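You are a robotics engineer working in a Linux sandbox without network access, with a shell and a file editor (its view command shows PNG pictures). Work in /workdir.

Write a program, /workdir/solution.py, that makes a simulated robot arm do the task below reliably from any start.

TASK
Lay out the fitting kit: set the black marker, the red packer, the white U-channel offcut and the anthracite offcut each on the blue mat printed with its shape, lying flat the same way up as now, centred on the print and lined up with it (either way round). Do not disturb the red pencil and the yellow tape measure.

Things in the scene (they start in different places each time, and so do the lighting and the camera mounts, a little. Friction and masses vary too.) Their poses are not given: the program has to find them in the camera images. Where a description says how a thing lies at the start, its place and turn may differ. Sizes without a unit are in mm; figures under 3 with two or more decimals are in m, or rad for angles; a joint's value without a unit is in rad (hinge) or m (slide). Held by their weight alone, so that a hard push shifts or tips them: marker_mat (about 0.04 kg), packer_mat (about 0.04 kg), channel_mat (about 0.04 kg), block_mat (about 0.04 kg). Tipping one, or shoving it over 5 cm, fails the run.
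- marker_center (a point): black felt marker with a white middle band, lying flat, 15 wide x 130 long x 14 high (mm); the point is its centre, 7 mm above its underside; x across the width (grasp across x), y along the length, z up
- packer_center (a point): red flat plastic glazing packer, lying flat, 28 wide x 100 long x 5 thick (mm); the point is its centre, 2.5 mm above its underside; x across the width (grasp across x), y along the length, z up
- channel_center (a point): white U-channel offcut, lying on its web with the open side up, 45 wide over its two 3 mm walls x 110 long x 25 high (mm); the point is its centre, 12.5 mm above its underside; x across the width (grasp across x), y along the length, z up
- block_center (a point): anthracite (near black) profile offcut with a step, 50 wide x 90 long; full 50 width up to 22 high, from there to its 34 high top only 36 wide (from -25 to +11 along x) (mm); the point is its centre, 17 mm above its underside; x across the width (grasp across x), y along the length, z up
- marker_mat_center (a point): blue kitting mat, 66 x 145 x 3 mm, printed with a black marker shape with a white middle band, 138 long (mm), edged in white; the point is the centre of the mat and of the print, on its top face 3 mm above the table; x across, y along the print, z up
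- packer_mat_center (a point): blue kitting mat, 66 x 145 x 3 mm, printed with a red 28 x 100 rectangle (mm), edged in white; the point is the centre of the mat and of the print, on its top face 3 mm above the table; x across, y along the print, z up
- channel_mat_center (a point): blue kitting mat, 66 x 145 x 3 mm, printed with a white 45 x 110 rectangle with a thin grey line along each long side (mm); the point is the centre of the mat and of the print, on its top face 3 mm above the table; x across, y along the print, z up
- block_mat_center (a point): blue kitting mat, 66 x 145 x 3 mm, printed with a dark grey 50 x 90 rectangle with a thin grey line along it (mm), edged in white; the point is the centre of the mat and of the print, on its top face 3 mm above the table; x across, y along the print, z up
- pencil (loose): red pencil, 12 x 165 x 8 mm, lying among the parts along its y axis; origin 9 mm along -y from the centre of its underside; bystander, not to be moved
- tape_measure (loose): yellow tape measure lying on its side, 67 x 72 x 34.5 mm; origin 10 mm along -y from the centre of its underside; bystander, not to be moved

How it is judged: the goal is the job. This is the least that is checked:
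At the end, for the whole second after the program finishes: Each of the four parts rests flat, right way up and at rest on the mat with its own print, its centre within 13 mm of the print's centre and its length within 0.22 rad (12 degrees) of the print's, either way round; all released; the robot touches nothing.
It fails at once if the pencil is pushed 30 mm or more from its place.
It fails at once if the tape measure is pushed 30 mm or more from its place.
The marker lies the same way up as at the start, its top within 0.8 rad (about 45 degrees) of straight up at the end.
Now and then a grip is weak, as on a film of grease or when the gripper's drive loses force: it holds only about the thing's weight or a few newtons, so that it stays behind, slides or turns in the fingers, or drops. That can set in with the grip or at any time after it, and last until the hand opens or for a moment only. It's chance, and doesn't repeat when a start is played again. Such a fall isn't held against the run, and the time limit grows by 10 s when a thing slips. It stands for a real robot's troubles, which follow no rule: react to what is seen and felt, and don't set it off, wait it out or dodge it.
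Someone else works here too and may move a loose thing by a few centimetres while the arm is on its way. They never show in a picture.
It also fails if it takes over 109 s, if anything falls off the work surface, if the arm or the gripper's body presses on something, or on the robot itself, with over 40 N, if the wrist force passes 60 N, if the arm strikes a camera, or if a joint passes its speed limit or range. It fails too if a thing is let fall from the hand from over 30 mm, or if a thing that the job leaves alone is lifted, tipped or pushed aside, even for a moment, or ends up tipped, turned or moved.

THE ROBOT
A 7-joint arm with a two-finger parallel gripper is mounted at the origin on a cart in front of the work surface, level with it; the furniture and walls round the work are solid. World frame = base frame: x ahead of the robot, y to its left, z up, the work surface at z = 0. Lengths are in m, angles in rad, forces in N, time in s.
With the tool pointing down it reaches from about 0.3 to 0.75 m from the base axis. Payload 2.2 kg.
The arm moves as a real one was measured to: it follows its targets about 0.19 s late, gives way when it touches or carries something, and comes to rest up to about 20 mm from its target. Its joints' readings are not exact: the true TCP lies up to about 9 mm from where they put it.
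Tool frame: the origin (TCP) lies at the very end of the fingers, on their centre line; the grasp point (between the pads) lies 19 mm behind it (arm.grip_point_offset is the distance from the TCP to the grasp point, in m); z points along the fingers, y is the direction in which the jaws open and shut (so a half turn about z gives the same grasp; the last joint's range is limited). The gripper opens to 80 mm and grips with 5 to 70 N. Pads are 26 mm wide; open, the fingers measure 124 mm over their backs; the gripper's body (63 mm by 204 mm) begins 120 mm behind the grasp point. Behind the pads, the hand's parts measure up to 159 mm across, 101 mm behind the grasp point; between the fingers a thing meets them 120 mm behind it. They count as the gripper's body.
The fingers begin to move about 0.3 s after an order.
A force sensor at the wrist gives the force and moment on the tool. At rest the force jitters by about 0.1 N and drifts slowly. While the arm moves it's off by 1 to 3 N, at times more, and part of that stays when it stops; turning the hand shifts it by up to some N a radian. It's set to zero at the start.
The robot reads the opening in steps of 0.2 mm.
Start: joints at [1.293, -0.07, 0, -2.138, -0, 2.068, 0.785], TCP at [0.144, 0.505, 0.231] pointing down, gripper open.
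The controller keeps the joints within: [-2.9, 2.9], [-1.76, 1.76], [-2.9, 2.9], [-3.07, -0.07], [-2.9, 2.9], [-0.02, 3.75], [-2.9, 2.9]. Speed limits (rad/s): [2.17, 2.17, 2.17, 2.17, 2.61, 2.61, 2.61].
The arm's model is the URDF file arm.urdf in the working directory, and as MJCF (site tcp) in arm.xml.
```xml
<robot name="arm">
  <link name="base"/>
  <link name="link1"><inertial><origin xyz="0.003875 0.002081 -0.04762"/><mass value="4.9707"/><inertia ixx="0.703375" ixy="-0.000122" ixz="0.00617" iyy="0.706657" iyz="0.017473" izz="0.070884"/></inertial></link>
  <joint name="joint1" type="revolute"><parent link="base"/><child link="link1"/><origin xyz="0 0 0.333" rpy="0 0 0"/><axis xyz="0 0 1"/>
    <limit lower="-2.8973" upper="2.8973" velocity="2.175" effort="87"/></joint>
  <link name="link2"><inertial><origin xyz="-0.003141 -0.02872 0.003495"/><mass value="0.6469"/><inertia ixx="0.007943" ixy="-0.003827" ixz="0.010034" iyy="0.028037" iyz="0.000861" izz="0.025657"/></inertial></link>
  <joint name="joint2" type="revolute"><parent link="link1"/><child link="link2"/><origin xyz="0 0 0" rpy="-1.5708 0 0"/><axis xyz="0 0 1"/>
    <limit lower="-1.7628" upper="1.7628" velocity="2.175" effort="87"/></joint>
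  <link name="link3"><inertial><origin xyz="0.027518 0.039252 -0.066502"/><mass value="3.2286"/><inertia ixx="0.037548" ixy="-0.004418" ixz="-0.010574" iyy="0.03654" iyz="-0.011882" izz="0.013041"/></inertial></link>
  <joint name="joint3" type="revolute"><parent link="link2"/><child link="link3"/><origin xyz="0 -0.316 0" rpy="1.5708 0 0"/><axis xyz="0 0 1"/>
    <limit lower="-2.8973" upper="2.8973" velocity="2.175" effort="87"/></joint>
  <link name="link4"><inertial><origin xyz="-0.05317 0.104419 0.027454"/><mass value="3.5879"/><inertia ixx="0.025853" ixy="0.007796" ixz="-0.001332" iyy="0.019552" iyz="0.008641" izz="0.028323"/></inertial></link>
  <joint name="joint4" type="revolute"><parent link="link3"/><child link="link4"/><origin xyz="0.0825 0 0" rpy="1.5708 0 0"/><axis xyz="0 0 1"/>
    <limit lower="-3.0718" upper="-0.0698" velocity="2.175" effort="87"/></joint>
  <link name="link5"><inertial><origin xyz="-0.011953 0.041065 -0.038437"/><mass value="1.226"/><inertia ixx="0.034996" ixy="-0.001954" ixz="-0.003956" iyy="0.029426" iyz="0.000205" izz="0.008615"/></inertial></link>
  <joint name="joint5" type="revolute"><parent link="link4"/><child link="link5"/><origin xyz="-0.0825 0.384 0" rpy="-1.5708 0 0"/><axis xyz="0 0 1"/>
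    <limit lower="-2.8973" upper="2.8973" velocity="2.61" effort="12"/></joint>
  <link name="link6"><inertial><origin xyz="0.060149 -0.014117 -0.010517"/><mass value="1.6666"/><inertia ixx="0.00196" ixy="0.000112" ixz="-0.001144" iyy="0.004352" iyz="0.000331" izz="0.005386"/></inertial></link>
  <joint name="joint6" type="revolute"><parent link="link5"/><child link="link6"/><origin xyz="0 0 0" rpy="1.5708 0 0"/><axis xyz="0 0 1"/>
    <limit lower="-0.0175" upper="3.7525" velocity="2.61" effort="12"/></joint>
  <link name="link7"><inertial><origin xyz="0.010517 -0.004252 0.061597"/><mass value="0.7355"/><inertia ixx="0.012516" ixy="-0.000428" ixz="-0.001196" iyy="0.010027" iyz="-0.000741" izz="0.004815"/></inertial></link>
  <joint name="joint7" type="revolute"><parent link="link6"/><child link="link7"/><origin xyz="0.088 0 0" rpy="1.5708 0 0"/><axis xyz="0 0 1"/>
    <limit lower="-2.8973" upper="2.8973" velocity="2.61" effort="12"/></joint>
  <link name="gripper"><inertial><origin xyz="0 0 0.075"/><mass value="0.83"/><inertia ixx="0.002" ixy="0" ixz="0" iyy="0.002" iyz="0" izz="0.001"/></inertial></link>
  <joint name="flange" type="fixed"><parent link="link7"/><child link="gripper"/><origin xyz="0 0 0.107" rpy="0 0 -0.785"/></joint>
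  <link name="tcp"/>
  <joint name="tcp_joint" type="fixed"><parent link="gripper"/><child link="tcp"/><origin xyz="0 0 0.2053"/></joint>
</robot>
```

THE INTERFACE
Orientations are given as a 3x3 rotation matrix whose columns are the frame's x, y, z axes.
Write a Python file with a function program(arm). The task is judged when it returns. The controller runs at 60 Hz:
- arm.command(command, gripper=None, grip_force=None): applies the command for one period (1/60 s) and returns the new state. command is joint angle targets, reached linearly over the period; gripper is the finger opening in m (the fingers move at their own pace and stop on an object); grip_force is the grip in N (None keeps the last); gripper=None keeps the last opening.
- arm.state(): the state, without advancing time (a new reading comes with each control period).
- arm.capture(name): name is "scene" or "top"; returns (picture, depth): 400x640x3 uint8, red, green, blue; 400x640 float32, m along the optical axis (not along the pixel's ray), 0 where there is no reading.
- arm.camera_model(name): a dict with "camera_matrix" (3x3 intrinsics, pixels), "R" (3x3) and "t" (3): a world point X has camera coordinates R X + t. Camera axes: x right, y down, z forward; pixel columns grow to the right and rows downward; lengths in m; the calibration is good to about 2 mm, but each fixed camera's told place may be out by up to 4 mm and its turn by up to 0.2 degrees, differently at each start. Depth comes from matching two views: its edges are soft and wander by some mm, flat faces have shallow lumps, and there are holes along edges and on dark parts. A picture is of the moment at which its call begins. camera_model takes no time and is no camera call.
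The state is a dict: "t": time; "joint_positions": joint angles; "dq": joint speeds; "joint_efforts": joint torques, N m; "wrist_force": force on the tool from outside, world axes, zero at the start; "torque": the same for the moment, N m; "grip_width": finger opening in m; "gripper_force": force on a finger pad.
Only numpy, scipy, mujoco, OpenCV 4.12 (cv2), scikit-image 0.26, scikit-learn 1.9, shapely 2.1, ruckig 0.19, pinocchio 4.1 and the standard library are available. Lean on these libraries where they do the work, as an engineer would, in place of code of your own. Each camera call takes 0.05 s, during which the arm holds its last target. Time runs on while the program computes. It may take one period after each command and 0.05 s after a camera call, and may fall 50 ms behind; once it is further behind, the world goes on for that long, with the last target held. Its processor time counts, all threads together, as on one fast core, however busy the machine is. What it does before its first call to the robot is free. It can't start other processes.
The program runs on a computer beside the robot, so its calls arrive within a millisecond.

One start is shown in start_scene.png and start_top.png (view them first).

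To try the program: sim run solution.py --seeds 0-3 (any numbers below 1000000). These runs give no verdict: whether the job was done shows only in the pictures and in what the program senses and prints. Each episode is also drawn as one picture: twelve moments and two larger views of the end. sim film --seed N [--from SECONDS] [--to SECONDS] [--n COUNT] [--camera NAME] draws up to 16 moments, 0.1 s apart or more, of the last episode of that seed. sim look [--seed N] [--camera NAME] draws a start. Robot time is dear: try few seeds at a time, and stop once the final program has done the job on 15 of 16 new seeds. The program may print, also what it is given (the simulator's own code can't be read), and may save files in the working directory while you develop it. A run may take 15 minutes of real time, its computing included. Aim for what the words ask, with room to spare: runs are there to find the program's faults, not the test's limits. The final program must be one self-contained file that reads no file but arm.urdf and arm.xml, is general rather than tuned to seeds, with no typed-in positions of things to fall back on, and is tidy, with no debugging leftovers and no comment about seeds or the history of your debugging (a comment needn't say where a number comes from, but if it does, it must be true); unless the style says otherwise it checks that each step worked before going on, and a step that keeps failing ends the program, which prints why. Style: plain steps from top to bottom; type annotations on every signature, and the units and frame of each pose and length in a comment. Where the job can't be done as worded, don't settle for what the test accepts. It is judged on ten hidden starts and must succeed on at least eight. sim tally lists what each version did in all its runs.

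View /workdir/start_scene.png

View /workdir/start_top.png

```bash
cd /workdir; ls -la; cat arm.xml; sim --help; sim run --help; nproc
```

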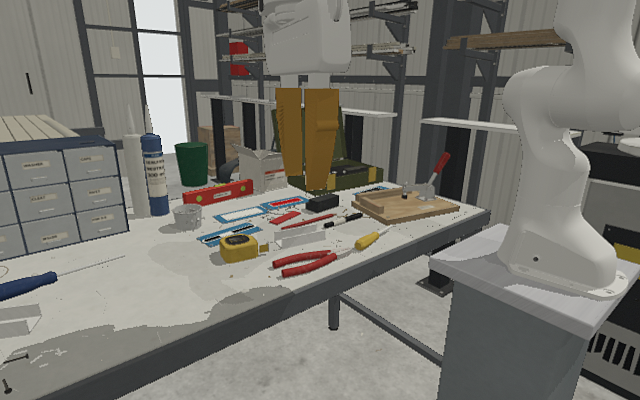

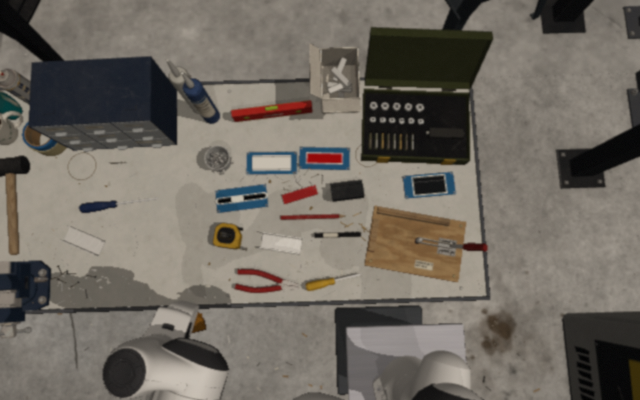

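```text
total 660
drwxr-xr-x  3 agent agent   4096 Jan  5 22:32 .
drwxr-xr-x 23 root  root    4096 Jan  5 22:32 ..
-rw-r--r--  1 agent agent   3568 Jan  1  1970 arm.urdf
-rw-r--r--  1 agent agent   2537 Jan  1  1970 arm.xml
drwxr-xr-x  2 agent agent   4096 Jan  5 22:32 pics
-rw-r--r--  1 agent agent 349595 Jan  1  1970 start_scene.png
-rw-r--r--  1 agent agent 299162 Jan  1  1970 start_top.png
<mujoco model="arm">
  <compiler angle="radian" eulerseq="XYZ"/>
  <worldbody>
    <body name="link1" pos="0 0 0.333" euler="0 0 0">
      <joint name="joint1" axis="0 0 1" range="-2.8973 2.8973" armature="0.161"/>
      <inertial pos="0.003875 0.002081 -0.04762" mass="4.9707" fullinertia="0.703375 0.706657 0.070884 -0.000122 0.00617 0.017473"/>
      <body name="link2" pos="0 0 0" euler="-1.5708 0 0">
        <joint name="joint2" axis="0 0 1" range="-1.7628 1.7628" armature="0.236"/>
        <inertial pos="-0.003141 -0.02872 0.003495" mass="0.6469" fullinertia="0.007943 0.028037 0.025657 -0.003827 0.010034 0.000861"/>
        <body name="link3" pos="0 -0.316 0" euler="1.5708 0 0">
          <joint name="joint3" axis="0 0 1" range="-2.8973 2.8973" armature="0.154"/>
          <inertial pos="0.027518 0.039252 -0.066502" mass="3.2286" fullinertia="0.037548 0.03654 0.013041 -0.004418 -0.010574 -0.011882"/>
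          <body name="link4" pos="0.0825 0 0" euler="1.5708 0 0">
            <joint name="joint4" axis="0 0 1" range="-3.0718 -0.0698" armature="0.104"/>
            <inertial pos="-0.05317 0.104419 0.027454" mass="3.5879" fullinertia="0.025853 0.019552 0.028323 0.007796 -0.001332 0.008641"/>
            <body name="link5" pos="-0.0825 0.384 0" euler="-1.5708 0 0">
              <joint name="joint5" axis="0 0 1" range="-2.8973 2.8973" armature="0.0567"/>
              <inertial pos="-0.011953 0.041065 -0.038437" mass="1.226" fullinertia="0.034996 0.029426 0.008615 -0.001954 -0.003956 0.000205"/>
              <body name="link6" pos="0 0 0" euler="1.5708 0 0">
                <joint name="joint6" axis="0 0 1" range="-0.0175 3.7525" armature="0.0485"/>
                <inertial pos="0.060149 -0.014117 -0.010517" mass="1.6666" fullinertia="0.00196 0.004352 0.005386 0.000112 -0.001144 0.000331"/>
                <body name="link7" pos="0.088 0 0" euler="1.5708 0 0">
                  <joint name="joint7" axis="0 0 1" range="-2.8973 2.8973" armature="0.033"/>
                  <inertial pos="0.010517 -0.004252 0.061597" mass="0.7355" fullinertia="0.012516 0.010027 0.004815 -0.000428 -0.001196 -0.000741"/>
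                  <body name="gripper" pos="0 0 0.107" euler="0 0 -0.785">
                    <inertial pos="0 0 0.075" mass="0.83" diaginertia="0.002 0.002 0.001"/>
                    <site name="tcp" pos="0 0 0.2053"/>
                  </body>
                </body>
              </body>
            </body>
          </body>
        </body>
      </body>
    </body>
  </worldbody>
</mujoco>usage: sim [-h] {run,look,film,tally} ...

positional arguments:
  {run,look,film,tally}

options:
  -h, --help            show this help message and exit
usage: sim run [-h] [--seeds SEEDS] [--film] program

positional arguments:
  program

options:
  -h, --help     show this help message and exit
  --seeds SEEDS
  --film
4
```

```bash
cd /workdir; sim look --help; sim film --help; for s in 1 2 3 4 5 6; do sim look --seed $s --camera top; done; ls pics; sim tally
```

```text
usage: sim look [-h] [--seed SEED] [--camera CAMERA]

options:
  -h, --help       show this help message and exit
  --seed SEED
  --camera CAMERA
usage: sim film [-h] [--seed SEED] [--from START] [--to STOP] [--n N]
                [--camera CAMERA]

options:
  -h, --help       show this help message and exit
  --seed SEED
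  --from START
  --to STOP
  --n N
  --camera CAMERA
picture: /workdir/pics/look_1.png
picture: /workdir/pics/look_2.png
picture: /workdir/pics/look_3.png
picture: /workdir/pics/look_4.png
picture: /workdir/pics/look_5.png
picture: /workdir/pics/look_6.png
look_1.png
look_2.png
look_3.png
look_4.png
look_5.png
look_6.png
no runs yet
```

```bash
cd /workdir; python3 -c "
import cv2,numpy as np
im=[cv2.imread(f'pics/look_{i}.png') for i in range(1,7)]
print(im[0].shape)
cv2.imwrite('pics/m.png',np.vstack([np.hstack(im[i:i+2]) for i in (0,2,4)]))"
```

View /workdir/pics/m.png

```text
(400, 640, 3)
```

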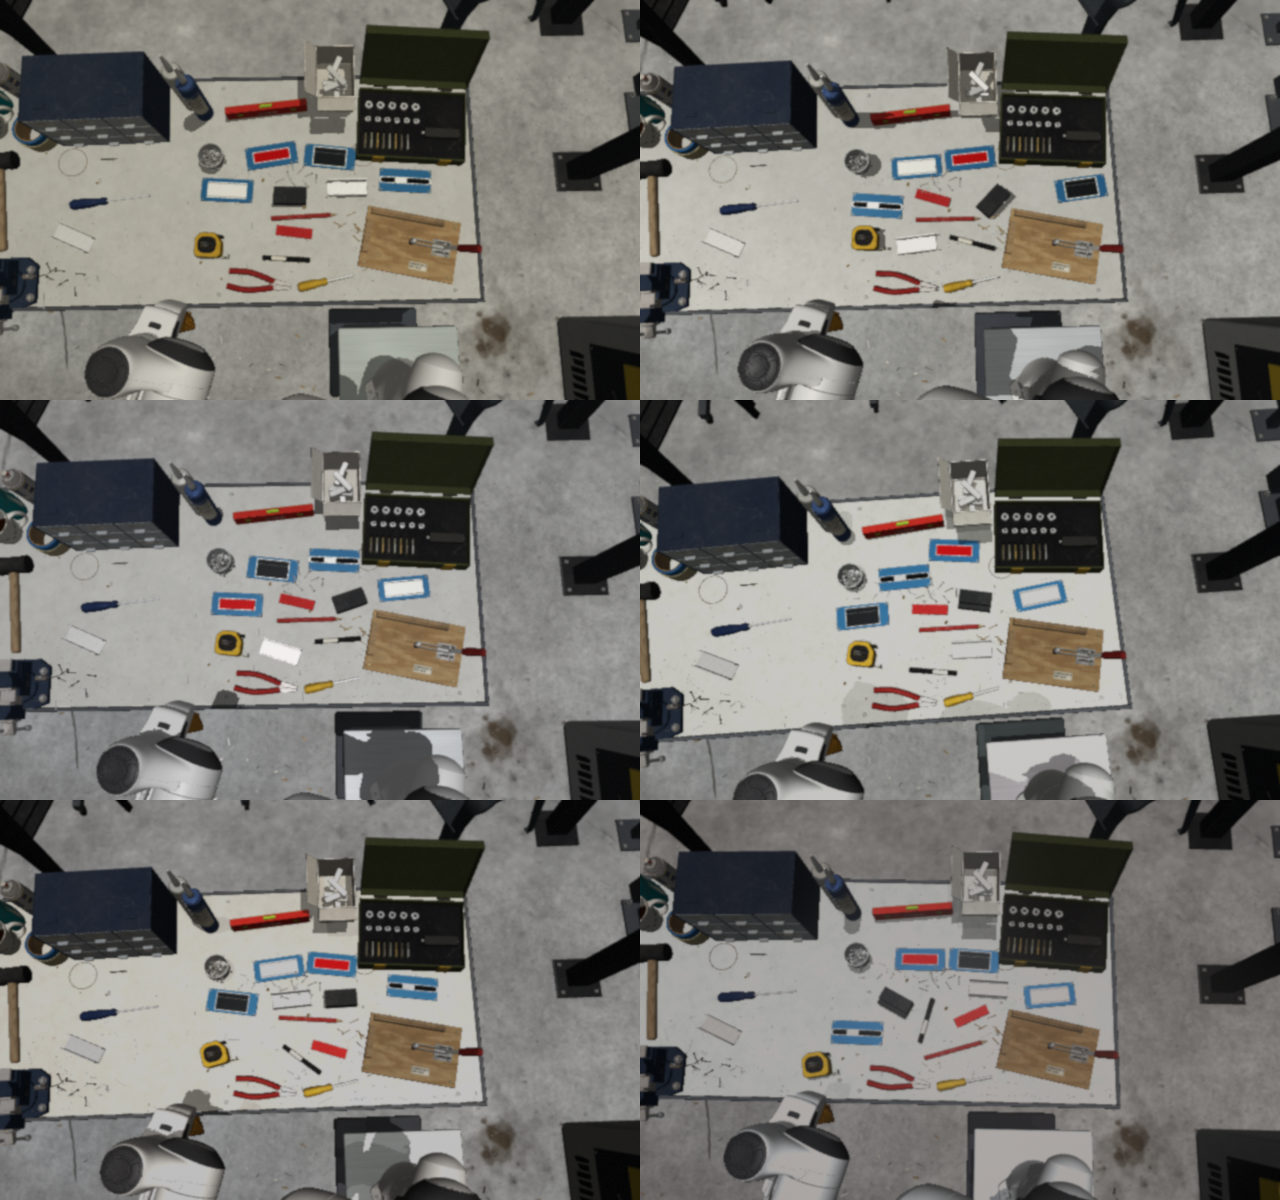

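```bash
cd /workdir; mkdir -p data dev; cat > dev/cap.py <<'E'
import numpy as np, pickle, os, time
def program(arm):
    d={}
    for n in ("top","scene"):
        d[n]=[arm.capture(n) for _ in range(4)]
        d[n+"_m"]=arm.camera_model(n)
    d["s"]=arm.state()
    fn=f"/workdir/data/cap_{time.time_ns()}.pkl"
    pickle.dump(d,open(fn,"wb"))
    print(fn,d["s"],d["top_m"],d["scene_m"],arm.grip_point_offset)
E
time sim run dev/cap.py --seeds 0-7; ls data pics
```

```text
seed 0: ran (1.7 s)
  peaks (forces smoothed over 0.04 s; joint_speed as a share of its limit): {'wrist_N': 0.04, 'joint_speed': 0.0}
  printed:
    /workdir/data/cap_1799188529222036637.pkl {'t': 0.4, 'joint_positions': array([ 1.29300094e+00, -6.56809059e-02, -3.30339186e-07, -2.13746912e+00,
           -2.82051777e-06,  2.06804476e+00,  7.85000283e-01]), 'dq': array([ 4.31626073e-04,  4.39708703e-05, -2.81549573e-04,  4.77509318e-04,
            6.71186972e-04, -8.19750267e-05, -4.36587232e-04]), 'joint_efforts': array([-6.44711613e-03, -2.86700332e+01, -5.59184961e-02,  2.29895297e+01,
            5.68129771e-01,  2.49285931e+00, -8.52236296e-02]), 'wrist_force': array([0.03784025, 0.02071875, 0.10684893]), 'torque': array([-0.00350259,  0.00118848,  0.00504807]), 'gripper_force': 0.0, 'grip_width': 0.080445} {'camera_matrix': array([[483.16348458,   0.        , 326.95170894],
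           [  0.        , 483.16348458, 200.80285645],
           [  0.        ,   0.        ,   1.        ]]), 'R': array([[ 0.00399109, -0.99998866,  0.00259937],
           [-0.98026384, -0.00442612, -0.19764417],
           [ 0.19765344, -0.00175925, -0.98027038]]), 't': array([0.20463852, 0.5161434 , 1.25638498])} {'camera_matrix': array([[367.21725688,   0.        , 315.73197821],
           [  0.        , 367.21725688, 199.22993281],
           [  0.        ,   0.        ,   1.        ]]), 'R': array([[-0.64632316, -0.76261758, -0.02609212],
           [-0.22691165,  0.22473124, -0.9476323 ],
           [ 0.72854477, -0.6065561 , -0.31829581]]), 't': array([0.44854306, 0.10924442, 0.76287881])} 0.0189
seed 1: ran (1.7 s)
  peaks (forces smoothed over 0.04 s; joint_speed as a share of its limit): {'wrist_N': 0.04, 'joint_speed': 0.0}
  printed:
    /workdir/data/cap_1799188528992716066.pkl {'t': 0.4, 'joint_positions': array([ 1.29300133e+00, -6.56804419e-02,  1.79038441e-06, -2.13746790e+00,
           -1.18522698e-06,  2.06804320e+00,  7.85000241e-01]), 'dq': array([-2.35333735e-05, -3.92789450e-05, -7.82325028e-04, -1.43684947e-05,
            9.61133685e-04, -3.15735425e-04, -6.88994029e-05]), 'joint_efforts': array([ 4.40381035e-03, -2.86666278e+01, -4.88955671e-02,  2.29886287e+01,
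            5.71194156e-01,  2.48005785e+00, -8.76145657e-02]), 'wrist_force': array([ 0.14865215,  0.00445501, -0.00940459]), 'torque': array([-0.0048309 , -0.00135455,  0.00537396]), 'gripper_force': 0.0, 'grip_width': 0.080445} {'camera_matrix': array([[483.16348458,   0.        , 326.95170894],
           [  0.        , 483.16348458, 200.80285645],
           [  0.        ,   0.        ,   1.        ]]), 'R': array([[-0.0191074 , -0.99980628,  0.00472323],
           [-0.98466765,  0.0179984 , -0.17350985],
           [ 0.17339123, -0.00796614, -0.98482081]]), 't': array([0.19631437, 0.48233061, 1.26664683])} {'camera_matrix': array([[367.21725688,   0.        , 315.73197821],
           [  0.        , 367.21725688, 199.22993281],
           [  0.        ,   0.        ,   1.        ]]), 'R': array([[-0.6196677 , -0.78485129, -0.00451714],
           [-0.25078677,  0.20345202, -0.9464213 ],
           [ 0.74371899, -0.58533386, -0.32290297]]), 't': array([0.48806864, 0.12421342, 0.75214476])} 0.0189
seed 2: ran (1.7 s)
  peaks (forces smoothed over 0.04 s; joint_speed as a share of its limit): {'wrist_N': 0.04, 'joint_speed': 0.0}
  printed:
    /workdir/data/cap_1799188528868249920.pkl {'t': 0.4, 'joint_positions': array([ 1.29299871e+00, -6.56801717e-02,  3.97824904e-07, -2.13746747e+00,
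            4.25634134e-07,  2.06804387e+00,  7.84998581e-01]), 'dq': array([ 3.69851866e-04, -4.77380070e-05,  2.50886058e-04,  3.92266874e-04,
            3.47073014e-04, -9.22493520e-06, -2.37593317e-04]), 'joint_efforts': array([ 5.67913723e-03, -2.86653385e+01, -4.84624912e-02,  2.29905108e+01,
            5.71322550e-01,  2.49766466e+00, -7.68087556e-02]), 'wrist_force': array([ 0.13072958, -0.12987629,  0.05921461]), 'torque': array([0.00179372, 0.00290047, 0.00338206]), 'gripper_force': 0.0, 'grip_width': 0.080445} {'camera_matrix': array([[483.16348458,   0.        , 326.95170894],
           [  0.        , 483.16348458, 200.80285645],
           [  0.        ,   0.        ,   1.        ]]), 'R': array([[-0.02862819, -0.99955892, -0.00789916],
           [-0.98101072,  0.02961173, -0.19167971],
           [ 0.19182907,  0.00226172, -0.98142574]]), 't': array([0.208724  , 0.49336907, 1.28445674])} {'camera_matrix': array([[367.21725688,   0.        , 315.73197821],
           [  0.        , 367.21725688, 199.22993281],
           [  0.        ,   0.        ,   1.        ]]), 'R': array([[-0.62894524, -0.7774452 ,  0.0026177 ],
           [-0.25638876,  0.20423487, -0.94475019],
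           [ 0.73395688, -0.59486728, -0.32778076]]), 't': array([0.44997791, 0.12644726, 0.76374235])} 0.0189
seed 3: ran (1.7 s)
  peaks (forces smoothed over 0.04 s; joint_speed as a share of its limit): {'wrist_N': 0.04, 'joint_speed': 0.0}
  printed:
    /workdir/data/cap_1799188528880304618.pkl {'t': 0.4, 'joint_positions': array([ 1.29299912e+00, -6.56797924e-02, -1.57810014e-06, -2.13746942e+00,
           -7.80389755e-07,  2.06804376e+00,  7.85002479e-01]), 'dq': array([-3.27429369e-04,  3.72565982e-04, -2.76356686e-04,  5.39228930e-05,
            9.89694618e-05,  5.86269977e-04, -3.04987562e-04]), 'joint_efforts': array([ 4.48864031e-03, -2.86701111e+01, -6.19533800e-02,  2.29860371e+01,
            5.65335989e-01,  2.48652803e+00, -6.77946442e-02]), 'wrist_force': array([-0.04854486, -0.12746661,  0.052408  ]), 'torque': array([-0.0015308 , -0.00407424, -0.00479257]), 'gripper_force': 0.0, 'grip_width': 0.080445} {'camera_matrix': array([[483.16348458,   0.        , 326.95170894],
           [  0.        , 483.16348458, 200.80285645],
           [  0.        ,   0.        ,   1.        ]]), 'R': array([[-0.0123824 , -0.99990423, -0.00618116],
           [-0.98351762,  0.01329419, -0.1803229 ],
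           [ 0.1803878 ,  0.00384645, -0.98358805]]), 't': array([0.20211417, 0.49608379, 1.28249907])} {'camera_matrix': array([[367.21725688,   0.        , 315.73197821],
           [  0.        , 367.21725688, 199.22993281],
           [  0.        ,   0.        ,   1.        ]]), 'R': array([[-0.61557095, -0.78775591,  0.02265037],
           [-0.26502948,  0.17986202, -0.94731675],
           [ 0.74218042, -0.58914369, -0.31949637]]), 't': array([0.46812568, 0.14848823, 0.75957129])} 0.0189
seed 4: ran (1.7 s)
  peaks (forces smoothed over 0.04 s; joint_speed as a share of its limit): {'wrist_N': 0.04, 'joint_speed': 0.0}
  printed:
    /workdir/data/cap_1799188534349373528.pkl {'t': 0.4, 'joint_positions': array([ 1.29299928e+00, -6.56813358e-02, -2.08703867e-07, -2.13746743e+00,
           -5.68097201e-07,  2.06804392e+00,  7.85003673e-01]), 'dq': array([ 3.99284954e-04, -3.79614581e-04, -5.08480741e-04,  5.36444625e-04,
            3.80242198e-04, -8.22664711e-05, -1.93167016e-04]), 'joint_efforts': array([ 7.69082913e-04, -2.86653013e+01, -5.26402077e-02,  2.29864826e+01,
            5.64670532e-01,  2.50811010e+00, -7.52923646e-02]), 'wrist_force': array([ 0.0221027 , -0.07658148,  0.10509825]), 'torque': array([-0.00221112, -0.00919731, -0.0007975 ]), 'gripper_force': 0.0, 'grip_width': 0.080445} {'camera_matrix': array([[483.16348458,   0.        , 326.95170894],
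           [  0.        , 483.16348458, 200.80285645],
           [  0.        ,   0.        ,   1.        ]]), 'R': array([[-0.07336757, -0.99728972, -0.00551585],
           [-0.97719429,  0.0729921 , -0.19940779],
           [ 0.19926996, -0.00924001, -0.97990107]]), 't': array([0.22211123, 0.50531699, 1.25080445])} {'camera_matrix': array([[367.21725688,   0.        , 315.73197821],
           [  0.        , 367.21725688, 199.22993281],
           [  0.        ,   0.        ,   1.        ]]), 'R': array([[-0.63252212, -0.77451462,  0.00654764],
           [-0.26692067,  0.21003455, -0.94055241],
           [ 0.72709637, -0.5966679 , -0.33958547]]), 't': array([0.47268583, 0.13026406, 0.77468845])} 0.0189
seed 5: ran (1.7 s)
  peaks (forces smoothed over 0.04 s; joint_speed as a share of its limit): {'wrist_N': 0.04, 'joint_speed': 0.0}
  printed:
    /workdir/data/cap_1799188534281989347.pkl {'t': 0.4, 'joint_positions': array([ 1.29299968e+00, -6.56780275e-02,  2.38630807e-07, -2.13746627e+00,
           -2.22581233e-06,  2.06804225e+00,  7.84999445e-01]), 'dq': array([-3.15086600e-04, -1.56527218e-04, -9.08666856e-05, -2.24835511e-05,
            1.88668729e-04, -7.48539880e-05, -1.63160078e-04]), 'joint_efforts': array([-9.30425167e-03, -2.86778312e+01, -4.53740888e-02,  2.29902536e+01,
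            5.75640207e-01,  2.50021952e+00, -7.75266606e-02]), 'wrist_force': array([ 0.06670869, -0.03024011,  0.0204751 ]), 'torque': array([-0.01129339, -0.00423696,  0.00317143]), 'gripper_force': 0.0, 'grip_width': 0.080445} {'camera_matrix': array([[483.16348458,   0.        , 326.95170894],
           [  0.        , 483.16348458, 200.80285645],
           [  0.        ,   0.        ,   1.        ]]), 'R': array([[-0.03620208, -0.99933865, -0.0034176 ],
           [-0.97826781,  0.03613701, -0.204172  ],
           [ 0.20416047, -0.00404812, -0.97892907]]), 't': array([0.20973143, 0.49950002, 1.28137351])} {'camera_matrix': array([[367.21725688,   0.        , 315.73197821],
           [  0.        , 367.21725688, 199.22993281],
           [  0.        ,   0.        ,   1.        ]]), 'R': array([[-0.62164469, -0.78319711, -0.01265589],
           [-0.22090858,  0.19079663, -0.95644971],
           [ 0.75150334, -0.59177609, -0.29162267]]), 't': array([0.49013649, 0.13861162, 0.75909396])} 0.0189
seed 6: ran (1.7 s)
  peaks (forces smoothed over 0.04 s; joint_speed as a share of its limit): {'wrist_N': 0.04, 'joint_speed': 0.0}
  printed:
    /workdir/data/cap_1799188534776877795.pkl {'t': 0.4, 'joint_positions': array([ 1.29299942e+00, -6.56788249e-02, -4.00460085e-07, -2.13746528e+00,
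            1.22635311e-07,  2.06804425e+00,  7.84999199e-01]), 'dq': array([-4.60087969e-05,  3.04939721e-04, -4.99898681e-04,  3.95407928e-04,
           -8.43636853e-06,  1.34361505e-04,  6.26386762e-05]), 'joint_efforts': array([ 1.33640958e-03, -2.86673040e+01, -6.30218315e-02,  2.29971521e+01,
            5.69537129e-01,  2.49510640e+00, -8.57362566e-02]), 'wrist_force': array([0.15896536, 0.02533567, 0.05025185]), 'torque': array([-3.90974511e-05, -1.43878184e-03, -8.46003285e-04]), 'gripper_force': 0.0, 'grip_width': 0.080445} {'camera_matrix': array([[483.16348458,   0.        , 326.95170894],
           [  0.        , 483.16348458, 200.80285645],
           [  0.        ,   0.        ,   1.        ]]), 'R': array([[ 0.02276097, -0.99973969, -0.00157799],
           [-0.98187741, -0.0220572 , -0.18822921],
           [ 0.18814541,  0.00583367, -0.98212386]]), 't': array([0.17406329, 0.49814308, 1.28548168])} {'camera_matrix': array([[367.21725688,   0.        , 315.73197821],
           [  0.        , 367.21725688, 199.22993281],
           [  0.        ,   0.        ,   1.        ]]), 'R': array([[-0.6395187 , -0.76849059, -0.02092967],
           [-0.23378382,  0.2203402 , -0.94699278],
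           [ 0.73236669, -0.60072657, -0.32057234]]), 't': array([0.4846148 , 0.13332312, 0.77137895])} 0.0189
seed 7: ran (1.7 s)
  peaks (forces smoothed over 0.04 s; joint_speed as a share of its limit): {'wrist_N': 0.04, 'joint_speed': 0.0}
  printed:
    /workdir/data/cap_1799188535775600453.pkl {'t': 0.4, 'joint_positions': array([ 1.29299907e+00, -6.56796939e-02,  1.20355630e-07, -2.13746828e+00,
           -1.07856368e-06,  2.06804326e+00,  7.84998184e-01]), 'dq': array([ 8.47461151e-04, -1.80386401e-04, -8.90746027e-04,  7.67362794e-04,
            3.81154523e-05, -5.75664580e-04,  4.76385391e-04]), 'joint_efforts': array([ 6.59621147e-03, -2.86751358e+01, -6.25416743e-02,  2.29799695e+01,
            5.76872950e-01,  2.48552232e+00, -7.79720912e-02]), 'wrist_force': array([ 0.09933396, -0.05808706, -0.08424808]), 'torque': array([ 0.0002824 , -0.00449625, -0.00408804]), 'gripper_force': 0.0, 'grip_width': 0.080445} {'camera_matrix': array([[483.16348458,   0.        , 326.95170894],
           [  0.        , 483.16348458, 200.80285645],
           [  0.        ,   0.        ,   1.        ]]), 'R': array([[-0.01639672, -0.99956156,  0.0246545 ],
           [-0.98360848,  0.01169681, -0.17993759],
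           [ 0.17957032, -0.02720076, -0.98336901]]), 't': array([0.17915328, 0.49284499, 1.26312803])} {'camera_matrix': array([[367.21725688,   0.        , 315.73197821],
           [  0.        , 367.21725688, 199.22993281],
           [  0.        ,   0.        ,   1.        ]]), 'R': array([[-0.62378229, -0.78149095, -0.01294406],
           [-0.21648935,  0.18866642, -0.9578817 ],
           [ 0.75101798, -0.59470739, -0.28687124]]), 't': array([0.45953786, 0.13800703, 0.76033143])} 0.0189
8 run
data:
cap_1799188528868249920.pkl
cap_1799188528880304618.pkl
cap_1799188528992716066.pkl
cap_1799188529222036637.pkl
cap_1799188534281989347.pkl
cap_1799188534349373528.pkl
cap_1799188534776877795.pkl
cap_1799188535775600453.pkl

pics:
look_1.png
look_2.png
look_3.png
look_4.png
look_5.png
look_6.png
m.png

real	0m11.912s
user	0m0.010s
sys	0m0.010s
```

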